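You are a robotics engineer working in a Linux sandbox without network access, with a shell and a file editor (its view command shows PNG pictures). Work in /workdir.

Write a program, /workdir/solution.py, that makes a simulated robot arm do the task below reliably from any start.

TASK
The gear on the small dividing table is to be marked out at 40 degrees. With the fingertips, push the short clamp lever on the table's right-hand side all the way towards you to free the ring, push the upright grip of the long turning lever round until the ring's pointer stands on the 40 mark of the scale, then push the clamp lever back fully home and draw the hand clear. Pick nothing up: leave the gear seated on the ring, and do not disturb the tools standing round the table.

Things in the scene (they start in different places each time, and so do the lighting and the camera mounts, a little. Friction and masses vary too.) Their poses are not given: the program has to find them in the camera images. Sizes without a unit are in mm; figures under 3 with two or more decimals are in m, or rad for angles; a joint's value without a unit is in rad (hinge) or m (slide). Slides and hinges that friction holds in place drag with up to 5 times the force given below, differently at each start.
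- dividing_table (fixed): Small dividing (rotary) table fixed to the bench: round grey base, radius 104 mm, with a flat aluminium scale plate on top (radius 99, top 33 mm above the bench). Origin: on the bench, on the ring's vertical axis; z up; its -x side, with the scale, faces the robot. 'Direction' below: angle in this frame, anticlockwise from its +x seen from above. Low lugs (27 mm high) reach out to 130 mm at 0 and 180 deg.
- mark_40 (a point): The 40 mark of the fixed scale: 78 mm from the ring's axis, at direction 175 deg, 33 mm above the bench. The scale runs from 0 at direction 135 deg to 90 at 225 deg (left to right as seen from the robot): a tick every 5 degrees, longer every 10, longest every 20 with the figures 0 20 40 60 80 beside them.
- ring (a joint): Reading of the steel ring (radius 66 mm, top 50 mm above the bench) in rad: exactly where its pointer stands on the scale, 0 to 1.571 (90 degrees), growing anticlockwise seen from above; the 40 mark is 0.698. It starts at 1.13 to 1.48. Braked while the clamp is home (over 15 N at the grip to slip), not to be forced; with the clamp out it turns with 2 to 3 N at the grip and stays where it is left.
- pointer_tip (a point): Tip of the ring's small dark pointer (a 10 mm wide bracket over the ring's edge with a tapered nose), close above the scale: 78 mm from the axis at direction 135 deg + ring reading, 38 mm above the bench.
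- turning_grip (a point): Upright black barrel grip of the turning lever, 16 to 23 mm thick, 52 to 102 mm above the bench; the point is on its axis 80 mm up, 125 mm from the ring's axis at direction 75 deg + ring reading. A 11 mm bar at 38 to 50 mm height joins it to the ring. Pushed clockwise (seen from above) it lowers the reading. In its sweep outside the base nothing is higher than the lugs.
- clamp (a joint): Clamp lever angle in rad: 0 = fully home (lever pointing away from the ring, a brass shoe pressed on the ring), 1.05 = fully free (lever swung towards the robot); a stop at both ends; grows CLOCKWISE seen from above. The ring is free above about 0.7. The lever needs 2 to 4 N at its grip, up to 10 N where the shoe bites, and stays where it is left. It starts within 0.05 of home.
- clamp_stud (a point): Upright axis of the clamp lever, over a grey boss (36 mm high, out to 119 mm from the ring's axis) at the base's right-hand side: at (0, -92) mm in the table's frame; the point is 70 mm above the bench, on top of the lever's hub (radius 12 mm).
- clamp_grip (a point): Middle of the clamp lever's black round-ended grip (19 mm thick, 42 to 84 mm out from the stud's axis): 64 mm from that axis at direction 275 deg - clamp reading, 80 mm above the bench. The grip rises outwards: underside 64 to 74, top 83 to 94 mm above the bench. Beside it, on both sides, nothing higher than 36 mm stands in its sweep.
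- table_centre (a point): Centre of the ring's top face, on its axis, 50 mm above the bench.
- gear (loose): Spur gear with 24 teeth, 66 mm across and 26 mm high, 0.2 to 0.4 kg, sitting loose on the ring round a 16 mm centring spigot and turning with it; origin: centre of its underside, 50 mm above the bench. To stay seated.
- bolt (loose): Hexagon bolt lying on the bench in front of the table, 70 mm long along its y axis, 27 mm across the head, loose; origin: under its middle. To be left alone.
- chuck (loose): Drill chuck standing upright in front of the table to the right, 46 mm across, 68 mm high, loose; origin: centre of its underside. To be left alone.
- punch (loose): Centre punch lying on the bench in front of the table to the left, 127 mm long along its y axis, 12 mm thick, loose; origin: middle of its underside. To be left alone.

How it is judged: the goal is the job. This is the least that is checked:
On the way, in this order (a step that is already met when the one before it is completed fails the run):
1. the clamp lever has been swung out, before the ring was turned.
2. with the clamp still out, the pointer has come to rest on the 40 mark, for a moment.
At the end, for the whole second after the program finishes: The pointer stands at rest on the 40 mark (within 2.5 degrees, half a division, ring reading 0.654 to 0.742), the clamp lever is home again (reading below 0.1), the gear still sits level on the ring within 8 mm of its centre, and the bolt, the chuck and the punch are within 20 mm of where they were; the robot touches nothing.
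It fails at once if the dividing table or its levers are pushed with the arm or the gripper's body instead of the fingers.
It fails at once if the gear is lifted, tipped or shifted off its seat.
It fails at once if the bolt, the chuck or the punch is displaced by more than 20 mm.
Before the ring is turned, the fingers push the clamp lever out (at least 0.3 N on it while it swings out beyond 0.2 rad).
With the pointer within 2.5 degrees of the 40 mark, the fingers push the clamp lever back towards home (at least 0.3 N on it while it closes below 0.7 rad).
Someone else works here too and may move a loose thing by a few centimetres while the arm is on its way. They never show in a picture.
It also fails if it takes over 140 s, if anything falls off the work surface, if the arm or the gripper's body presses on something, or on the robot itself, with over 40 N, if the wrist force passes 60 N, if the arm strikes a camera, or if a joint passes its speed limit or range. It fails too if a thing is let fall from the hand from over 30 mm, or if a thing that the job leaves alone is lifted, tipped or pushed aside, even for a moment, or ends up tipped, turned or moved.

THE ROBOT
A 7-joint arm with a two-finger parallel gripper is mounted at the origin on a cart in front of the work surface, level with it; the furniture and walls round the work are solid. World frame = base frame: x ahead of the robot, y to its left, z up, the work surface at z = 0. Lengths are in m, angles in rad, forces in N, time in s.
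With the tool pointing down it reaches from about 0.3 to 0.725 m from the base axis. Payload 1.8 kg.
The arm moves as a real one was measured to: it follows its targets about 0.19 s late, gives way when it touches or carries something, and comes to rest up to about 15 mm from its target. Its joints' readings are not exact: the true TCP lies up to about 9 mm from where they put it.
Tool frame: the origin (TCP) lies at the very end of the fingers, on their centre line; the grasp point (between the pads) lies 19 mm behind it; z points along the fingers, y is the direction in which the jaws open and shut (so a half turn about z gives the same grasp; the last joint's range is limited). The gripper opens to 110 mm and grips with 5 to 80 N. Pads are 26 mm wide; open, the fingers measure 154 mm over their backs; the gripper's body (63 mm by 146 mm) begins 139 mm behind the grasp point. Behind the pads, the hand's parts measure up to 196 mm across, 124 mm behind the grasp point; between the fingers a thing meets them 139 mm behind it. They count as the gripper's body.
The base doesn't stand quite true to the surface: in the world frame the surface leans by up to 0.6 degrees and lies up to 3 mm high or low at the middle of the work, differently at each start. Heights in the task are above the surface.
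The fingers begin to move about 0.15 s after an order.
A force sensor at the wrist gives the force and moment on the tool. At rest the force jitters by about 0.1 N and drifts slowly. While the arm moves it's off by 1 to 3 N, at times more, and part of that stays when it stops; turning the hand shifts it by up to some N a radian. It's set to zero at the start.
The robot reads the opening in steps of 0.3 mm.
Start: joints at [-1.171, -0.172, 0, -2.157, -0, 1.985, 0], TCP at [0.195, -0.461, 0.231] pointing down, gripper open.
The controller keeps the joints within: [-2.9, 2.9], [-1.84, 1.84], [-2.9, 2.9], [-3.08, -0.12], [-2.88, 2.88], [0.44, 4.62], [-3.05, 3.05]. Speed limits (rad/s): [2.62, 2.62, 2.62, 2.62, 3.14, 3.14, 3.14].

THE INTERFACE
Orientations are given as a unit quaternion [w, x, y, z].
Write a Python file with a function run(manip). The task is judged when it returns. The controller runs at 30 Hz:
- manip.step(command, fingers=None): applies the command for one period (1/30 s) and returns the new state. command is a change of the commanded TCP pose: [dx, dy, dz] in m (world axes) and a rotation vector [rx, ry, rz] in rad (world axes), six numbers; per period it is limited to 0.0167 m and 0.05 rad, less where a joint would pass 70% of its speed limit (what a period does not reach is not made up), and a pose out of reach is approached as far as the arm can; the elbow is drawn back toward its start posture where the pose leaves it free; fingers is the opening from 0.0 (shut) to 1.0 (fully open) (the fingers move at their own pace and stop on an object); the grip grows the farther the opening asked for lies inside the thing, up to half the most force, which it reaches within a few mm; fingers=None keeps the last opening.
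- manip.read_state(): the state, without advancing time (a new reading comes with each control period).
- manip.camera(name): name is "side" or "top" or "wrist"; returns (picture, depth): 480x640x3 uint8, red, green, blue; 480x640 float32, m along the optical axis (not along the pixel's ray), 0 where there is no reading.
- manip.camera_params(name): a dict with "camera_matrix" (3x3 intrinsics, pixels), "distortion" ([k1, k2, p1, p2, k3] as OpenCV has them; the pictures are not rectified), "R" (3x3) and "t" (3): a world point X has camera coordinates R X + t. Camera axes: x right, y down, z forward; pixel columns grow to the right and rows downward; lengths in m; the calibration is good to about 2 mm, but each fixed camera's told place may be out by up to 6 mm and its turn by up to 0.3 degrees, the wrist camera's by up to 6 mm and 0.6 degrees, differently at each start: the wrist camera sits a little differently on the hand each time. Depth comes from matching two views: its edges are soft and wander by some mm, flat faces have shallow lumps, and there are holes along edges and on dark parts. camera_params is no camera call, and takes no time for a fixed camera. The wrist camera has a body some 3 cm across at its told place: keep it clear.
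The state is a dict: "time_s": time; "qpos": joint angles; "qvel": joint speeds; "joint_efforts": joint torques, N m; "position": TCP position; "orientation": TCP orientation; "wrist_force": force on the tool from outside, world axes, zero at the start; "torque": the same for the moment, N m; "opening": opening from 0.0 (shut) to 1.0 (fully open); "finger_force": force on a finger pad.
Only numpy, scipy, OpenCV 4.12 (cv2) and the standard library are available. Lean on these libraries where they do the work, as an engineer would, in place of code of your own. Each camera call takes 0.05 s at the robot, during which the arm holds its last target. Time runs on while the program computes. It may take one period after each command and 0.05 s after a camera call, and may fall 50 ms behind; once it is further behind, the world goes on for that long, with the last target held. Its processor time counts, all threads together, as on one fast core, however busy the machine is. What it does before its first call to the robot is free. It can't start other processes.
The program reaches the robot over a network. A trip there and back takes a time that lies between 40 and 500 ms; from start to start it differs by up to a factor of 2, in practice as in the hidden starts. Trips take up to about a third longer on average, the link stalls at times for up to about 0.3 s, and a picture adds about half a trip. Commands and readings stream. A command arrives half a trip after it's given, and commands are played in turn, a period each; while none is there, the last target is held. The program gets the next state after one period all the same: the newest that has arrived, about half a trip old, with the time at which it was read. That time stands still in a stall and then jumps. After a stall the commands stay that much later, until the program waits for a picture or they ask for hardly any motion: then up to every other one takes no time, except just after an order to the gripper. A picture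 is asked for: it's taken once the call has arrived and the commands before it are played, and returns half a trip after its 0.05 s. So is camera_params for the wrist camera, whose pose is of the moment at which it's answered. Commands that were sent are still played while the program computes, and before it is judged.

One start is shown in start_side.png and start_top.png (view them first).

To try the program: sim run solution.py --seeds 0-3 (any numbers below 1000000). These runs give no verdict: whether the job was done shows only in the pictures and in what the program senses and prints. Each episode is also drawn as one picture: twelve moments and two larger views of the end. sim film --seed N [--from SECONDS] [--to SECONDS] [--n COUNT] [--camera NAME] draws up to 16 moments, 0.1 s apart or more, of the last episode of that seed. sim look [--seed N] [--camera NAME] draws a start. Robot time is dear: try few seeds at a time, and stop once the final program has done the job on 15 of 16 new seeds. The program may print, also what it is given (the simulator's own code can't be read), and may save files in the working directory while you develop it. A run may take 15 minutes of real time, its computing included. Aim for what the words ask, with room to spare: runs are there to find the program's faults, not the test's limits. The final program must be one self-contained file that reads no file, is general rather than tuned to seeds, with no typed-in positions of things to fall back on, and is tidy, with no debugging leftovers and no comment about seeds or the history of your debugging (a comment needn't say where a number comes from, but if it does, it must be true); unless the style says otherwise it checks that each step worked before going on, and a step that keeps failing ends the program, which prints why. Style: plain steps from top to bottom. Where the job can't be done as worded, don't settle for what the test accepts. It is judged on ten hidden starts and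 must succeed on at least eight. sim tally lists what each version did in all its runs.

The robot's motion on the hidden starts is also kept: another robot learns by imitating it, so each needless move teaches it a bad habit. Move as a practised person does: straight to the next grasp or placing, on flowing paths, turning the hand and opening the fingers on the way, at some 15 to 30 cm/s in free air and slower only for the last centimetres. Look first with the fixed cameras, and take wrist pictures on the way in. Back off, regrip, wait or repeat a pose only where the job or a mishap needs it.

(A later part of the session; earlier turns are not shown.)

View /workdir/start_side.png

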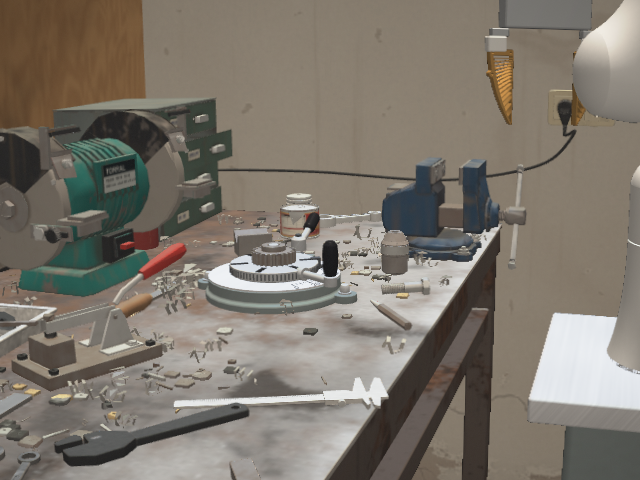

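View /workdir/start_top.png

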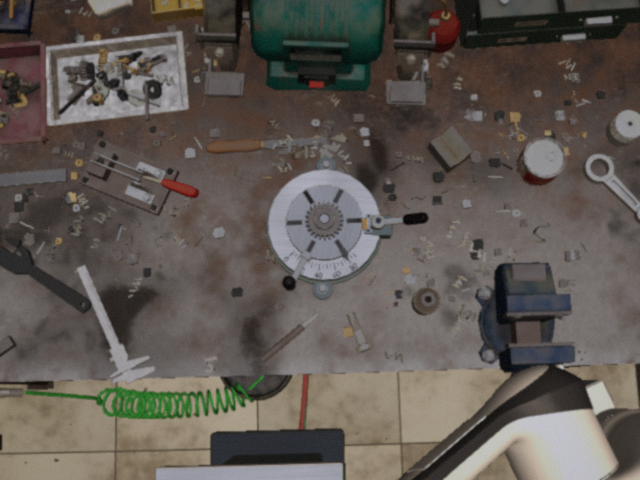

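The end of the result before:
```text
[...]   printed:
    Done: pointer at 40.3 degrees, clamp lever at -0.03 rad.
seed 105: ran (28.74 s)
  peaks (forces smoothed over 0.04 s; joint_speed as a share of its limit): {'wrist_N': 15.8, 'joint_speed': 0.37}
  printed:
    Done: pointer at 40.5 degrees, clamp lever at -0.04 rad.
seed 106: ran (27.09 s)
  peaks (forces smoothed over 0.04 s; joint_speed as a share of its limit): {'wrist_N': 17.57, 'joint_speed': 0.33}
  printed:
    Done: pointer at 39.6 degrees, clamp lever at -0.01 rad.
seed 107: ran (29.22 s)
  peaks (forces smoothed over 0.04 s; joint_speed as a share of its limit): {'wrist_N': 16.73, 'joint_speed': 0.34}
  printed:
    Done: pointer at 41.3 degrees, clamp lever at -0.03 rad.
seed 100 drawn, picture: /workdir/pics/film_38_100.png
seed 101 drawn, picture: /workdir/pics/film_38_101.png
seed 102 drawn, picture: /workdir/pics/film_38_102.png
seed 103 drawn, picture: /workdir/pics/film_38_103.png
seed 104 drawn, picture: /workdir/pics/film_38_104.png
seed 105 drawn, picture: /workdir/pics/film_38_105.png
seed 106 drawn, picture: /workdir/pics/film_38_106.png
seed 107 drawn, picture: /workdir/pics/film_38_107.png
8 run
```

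```bash
cd /workdir; sim run solution.py --seeds 108-115 | grep -v drawn; sim tally | tail -20; for s in $(seq 100 115); do sim look --seed $s --camera top; done > looks.txt; cat looks.txt | head -3
python3 - <<'E'
import cv2,glob,numpy as np
L=[l.split()[-1] for l in open('/workdir/looks.txt') if 'picture' in l]
T=[];W=[]
for s,l in zip(range(100,116),L):
    f=cv2.imread(sorted(glob.glob('/workdir/pics/film_*_%d.png'%s))[-1])
    a=cv2.resize(cv2.imread(l),(600,450),interpolation=cv2.INTER_AREA);e=f[-450:,600:]
    T.append(cv2.resize(np.hstack([a[140:370,210:440],e[140:370,210:440]]),None,fx=1.08,fy=1.08))
    w=f[-450:,:600][50:350,:400].copy();cv2.putText(w,str(s),(330,25),0,.8,(0,0,255),2);W.append(w)
g=lambda X:np.vstack([np.hstack(X[i:i+4]) for i in range(0,16,4)])
cv2.imwrite('/workdir/a.png',g(T));cv2.imwrite('/workdir/b.png',g(W))
E
```

View /workdir/a.png

View /workdir/b.png

```text
seed 108: ran (29.66 s)
  peaks (forces smoothed over 0.04 s; joint_speed as a share of its limit): {'wrist_N': 21.46, 'joint_speed': 0.34}
  printed:
    Done: pointer at 39.2 degrees, clamp lever at 0.00 rad.
seed 109: ran (32.15 s)
  peaks (forces smoothed over 0.04 s; joint_speed as a share of its limit): {'wrist_N': 23.63, 'joint_speed': 0.38}
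  printed:
    Done: pointer at 40.9 degrees, clamp lever at -0.02 rad.
seed 110: ran (29.54 s)
  peaks (forces smoothed over 0.04 s; joint_speed as a share of its limit): {'wrist_N': 22.5, 'joint_speed': 0.36}
  printed:
    Done: pointer at 40.2 degrees, clamp lever at 0.00 rad.
seed 111: ran (27.47 s)
  peaks (forces smoothed over 0.04 s; joint_speed as a share of its limit): {'wrist_N': 18.81, 'joint_speed': 0.39}
  printed:
    Done: pointer at 40.9 degrees, clamp lever at -0.03 rad.
seed 112: ran (25.82 s)
  peaks (forces smoothed over 0.04 s; joint_speed as a share of its limit): {'wrist_N': 15.02, 'joint_speed': 0.4}
  printed:
    Done: pointer at 39.6 degrees, clamp lever at -0.00 rad.
seed 113: ran (26.54 s)
  peaks (forces smoothed over 0.04 s; joint_speed as a share of its limit): {'wrist_N': 18.66, 'joint_speed': 0.38}
  printed:
    Done: pointer at 40.3 degrees, clamp lever at -0.03 rad.
seed 114: ran (26.03 s)
  peaks (forces smoothed over 0.04 s; joint_speed as a share of its limit): {'wrist_N': 13.96, 'joint_speed': 0.35}
  printed:
    Done: pointer at 41.1 degrees, clamp lever at -0.02 rad.
seed 115: ran (27.11 s)
  peaks (forces smoothed over 0.04 s; joint_speed as a share of its limit): {'wrist_N': 18.62, 'joint_speed': 0.39}
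  printed:
    Done: pointer at 40.5 degrees, clamp lever at -0.02 rad.
8 run
version 1, cap.py: 6 runs, on seeds 0-5; peak wrist force 0 N, highest fall 0 mm, largest shift of a thing to be left alone 0 mm
version 2, cap2.py: 4 runs, on seeds 0-3; peak wrist force 2 N, highest fall 0 mm, largest shift of a thing to be left alone 0 mm
version 3, t1.py: 2 runs, on seeds 0-1; peak wrist force 11 N, highest fall 0 mm, largest shift of a thing to be left alone 1 mm
version 4, dbg.py: 2 runs, on seeds 0-1; peak wrist force 38 N, highest fall 0 mm, largest shift of a thing to be left alone 0 mm
version 5, dbg.py: 4 runs, on seeds 2-5; peak wrist force 24 N, highest fall 0 mm, largest shift of a thing to be left alone 0 mm
version 6, dbg.py: 6 runs, on seeds 2-3,6-9; peak wrist force 22 N, highest fall 5 mm, largest shift of a thing to be left alone 0 mm
version 7, dbg.py: 1 runs, on seeds 3; peak wrist force 23 N, highest fall 0 mm, largest shift of a thing to be left alone 0 mm
version 8, dbg.py: 2 runs, on seeds 10-11; peak wrist force 11 N, highest fall 0 mm, largest shift of a thing to be left alone 1 mm
version 9, dbg.py: 2 runs, on seeds 10-11; peak wrist force 28 N, highest fall 0 mm, largest shift of a thing to be left alone 0 mm
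version 10, dbg.py: 1 runs, on seeds 10; peak wrist force 17 N, highest fall 0 mm, largest shift of a thing to be left alone 0 mm
version 11, solution.py as it stands: 16 runs, on seeds 100-115; peak wrist force 24 N, highest fall 4 mm, largest shift of a thing to be left alone 2 mm
picture: /workdir/pics/look_2.png
picture: /workdir/pics/look_3.png
picture: /workdir/pics/look_4.png
```

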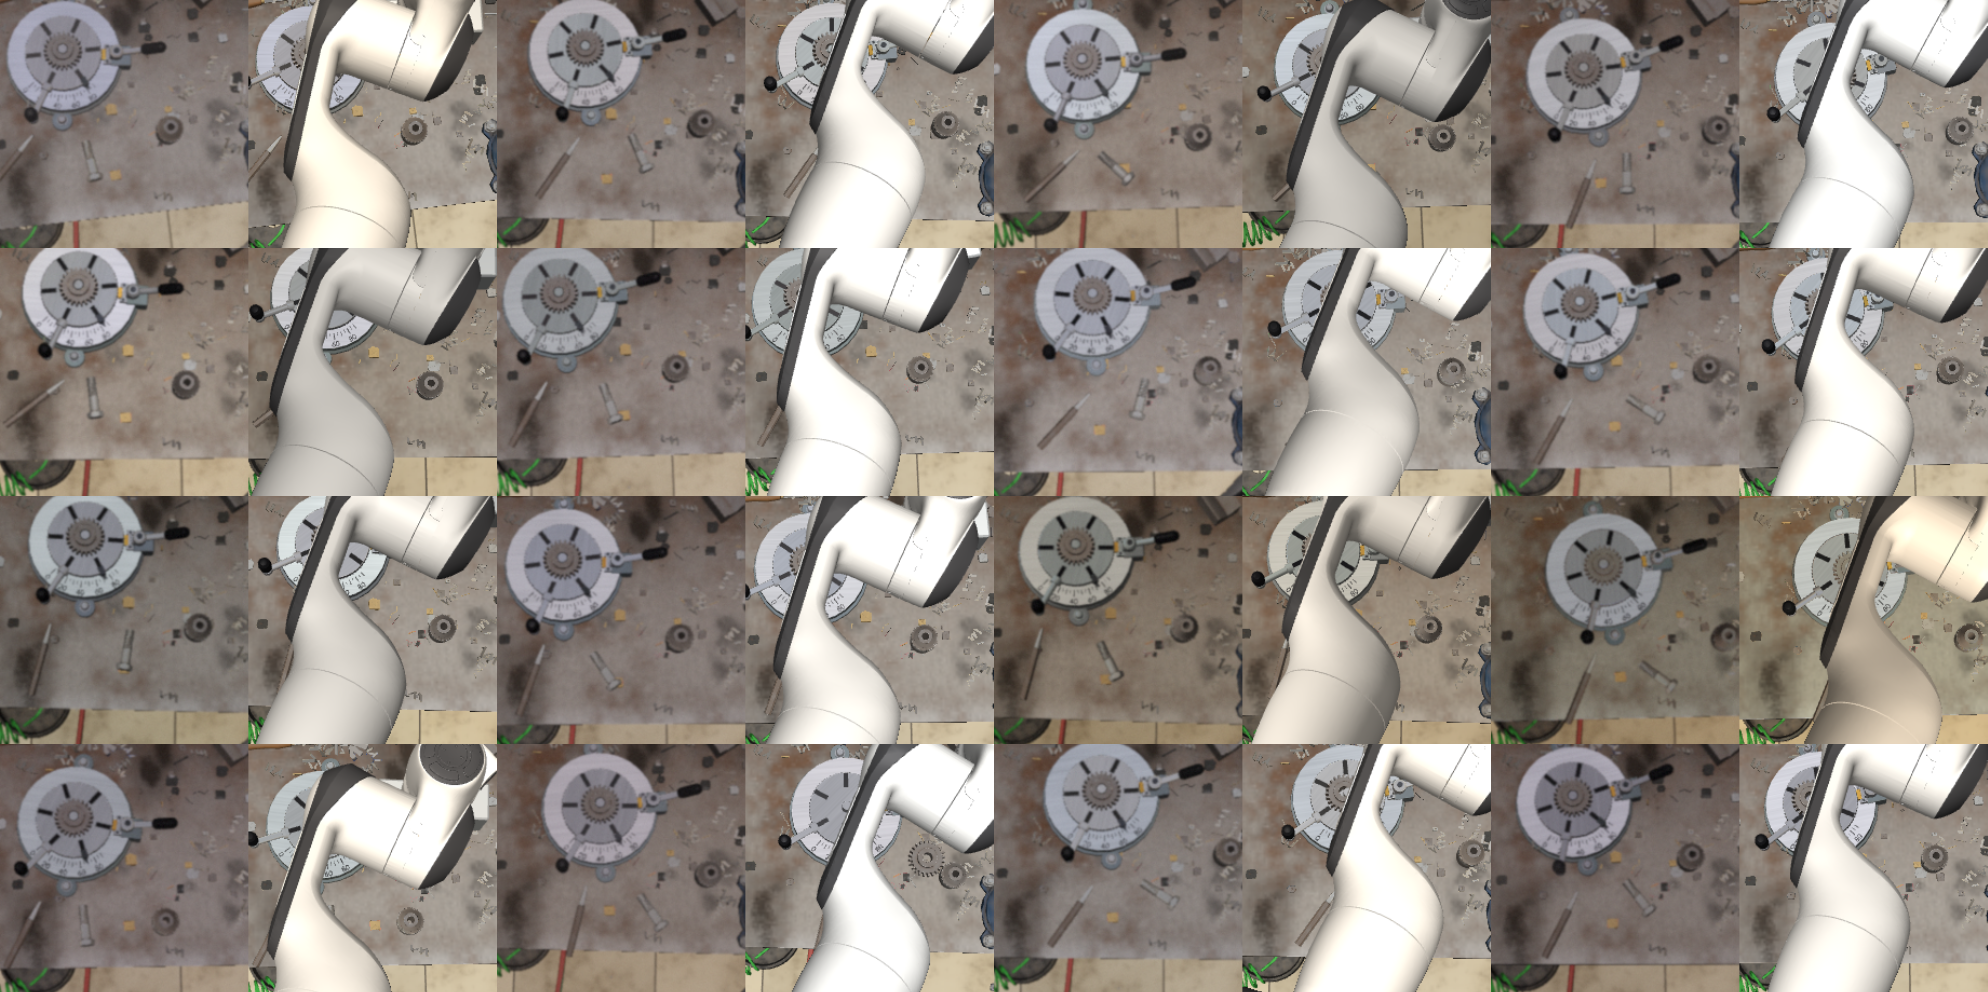

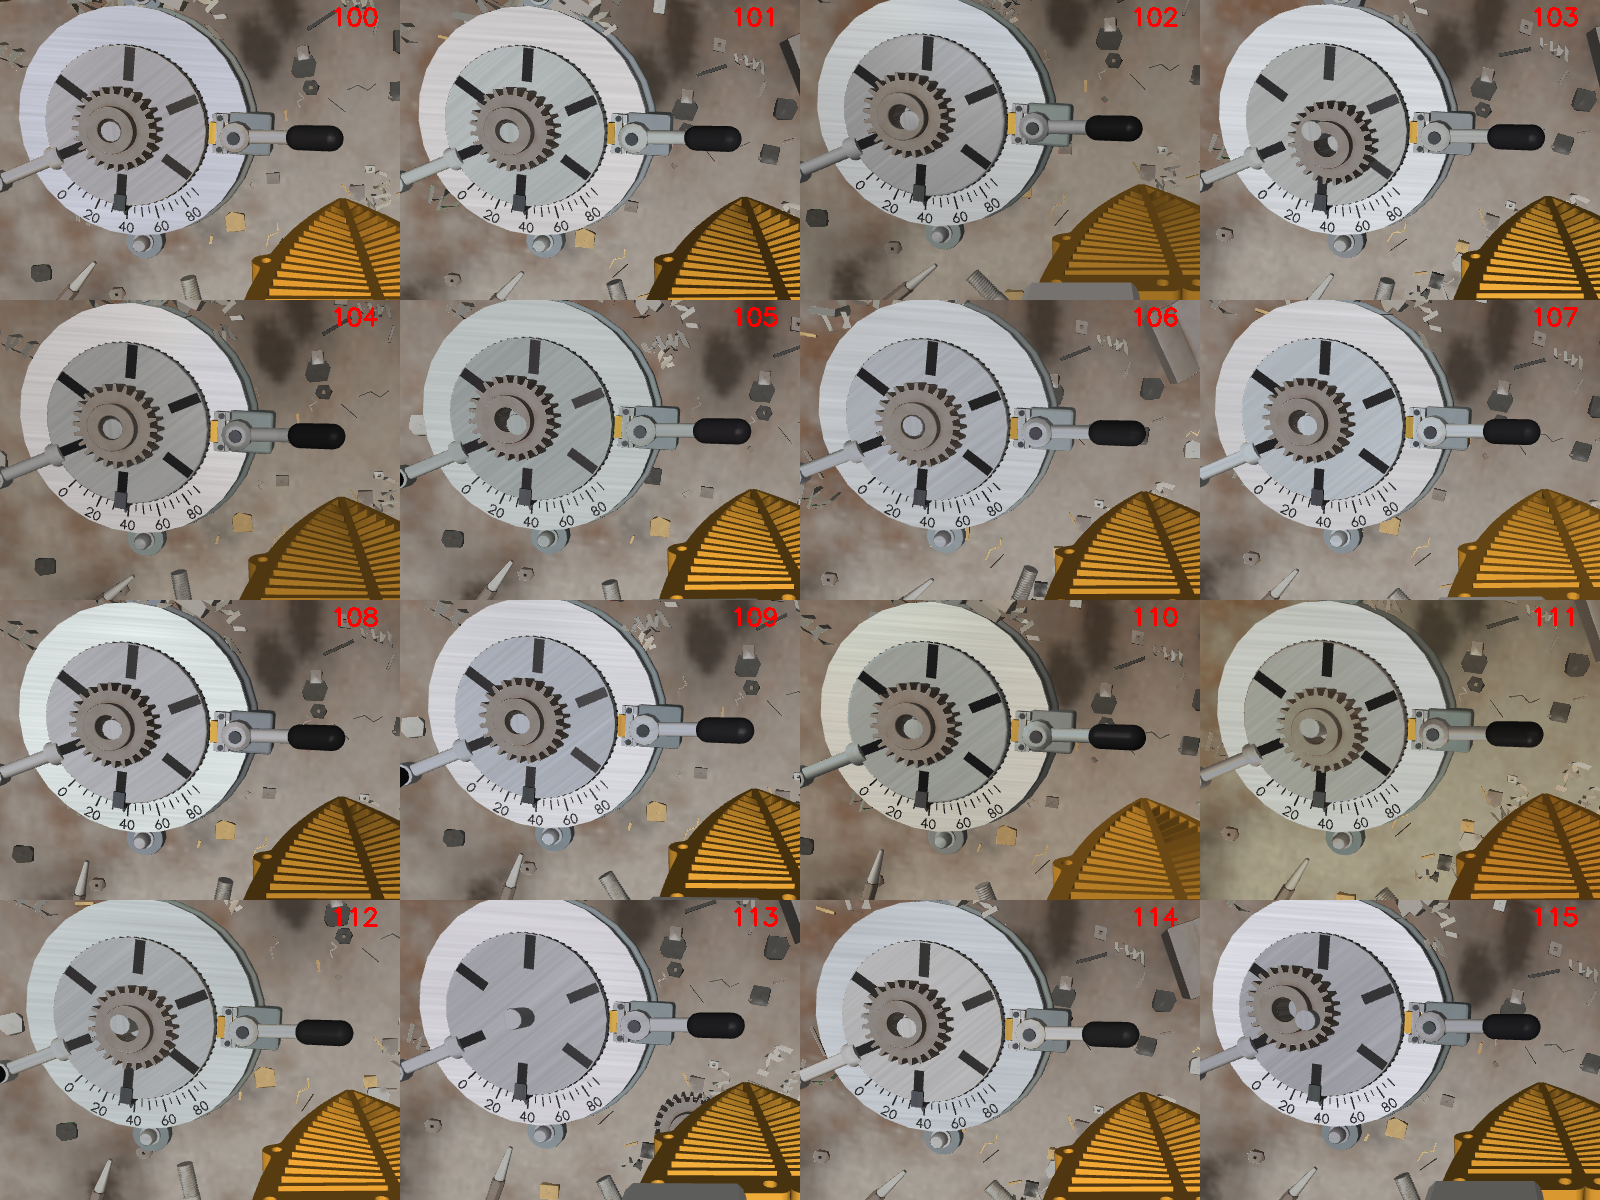

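```bash
cd /workdir; sim film --seed 113 --n 16 --camera wrist; sim film --seed 115 --n 16 --camera wrist; sim film --seed 113 --n 16 --camera side;  ls -t pics | head -4
```

View /workdir/pics/film_38_103.png

```text
picture: /workdir/pics/part_1_113.png
picture: /workdir/pics/part_2_115.png
picture: /workdir/pics/part_3_113.png
part_3_113.png
part_2_115.png
part_1_113.png
look_17.png
```

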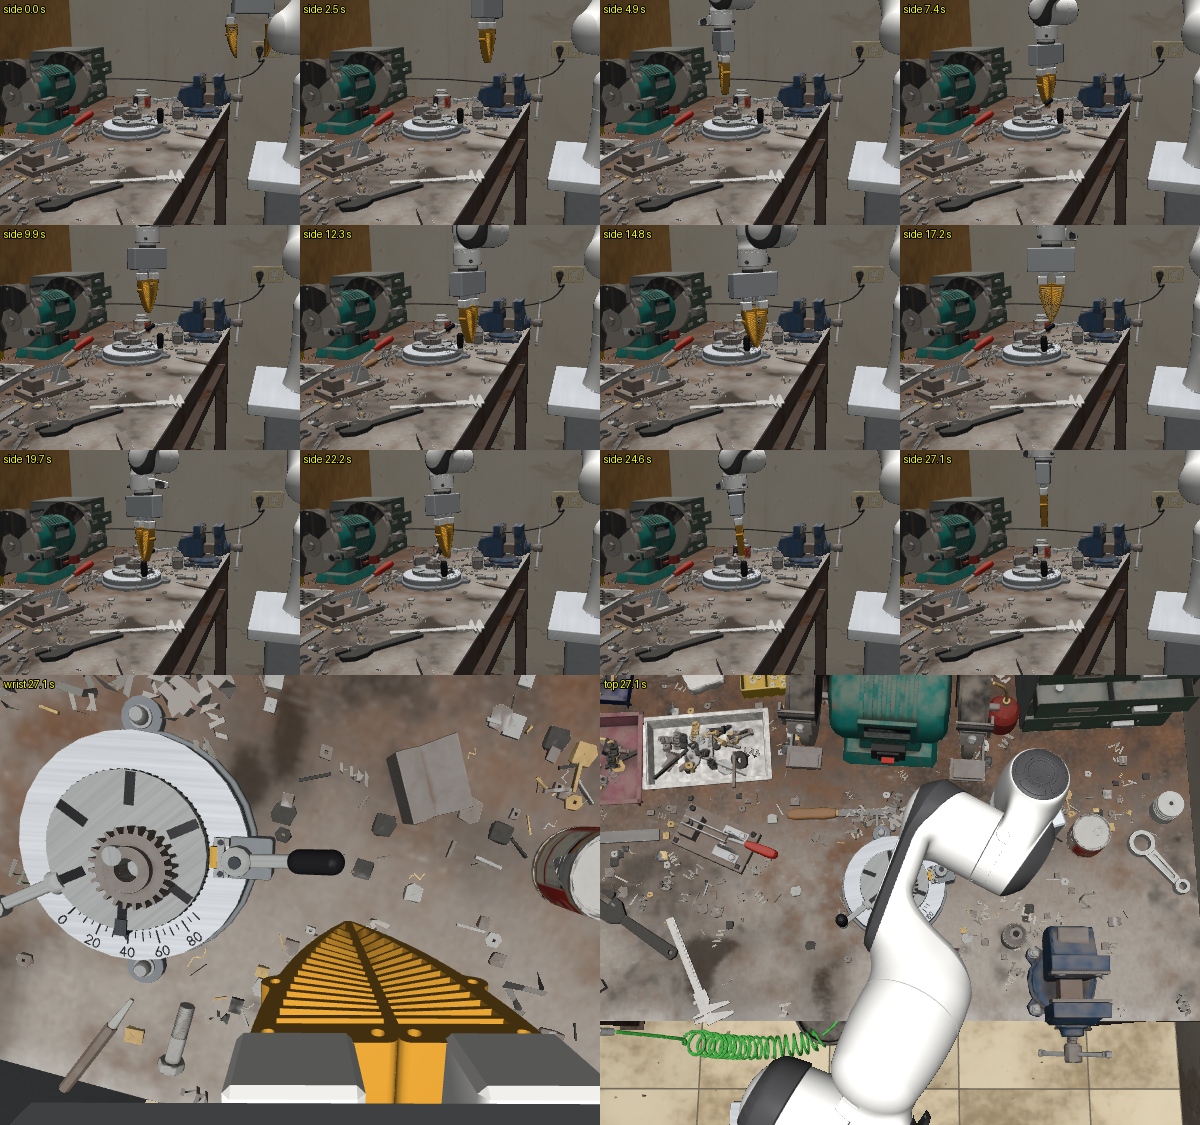

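View /workdir/pics/part_1_113.png

View /workdir/pics/part_2_115.png

View /workdir/pics/part_3_113.png

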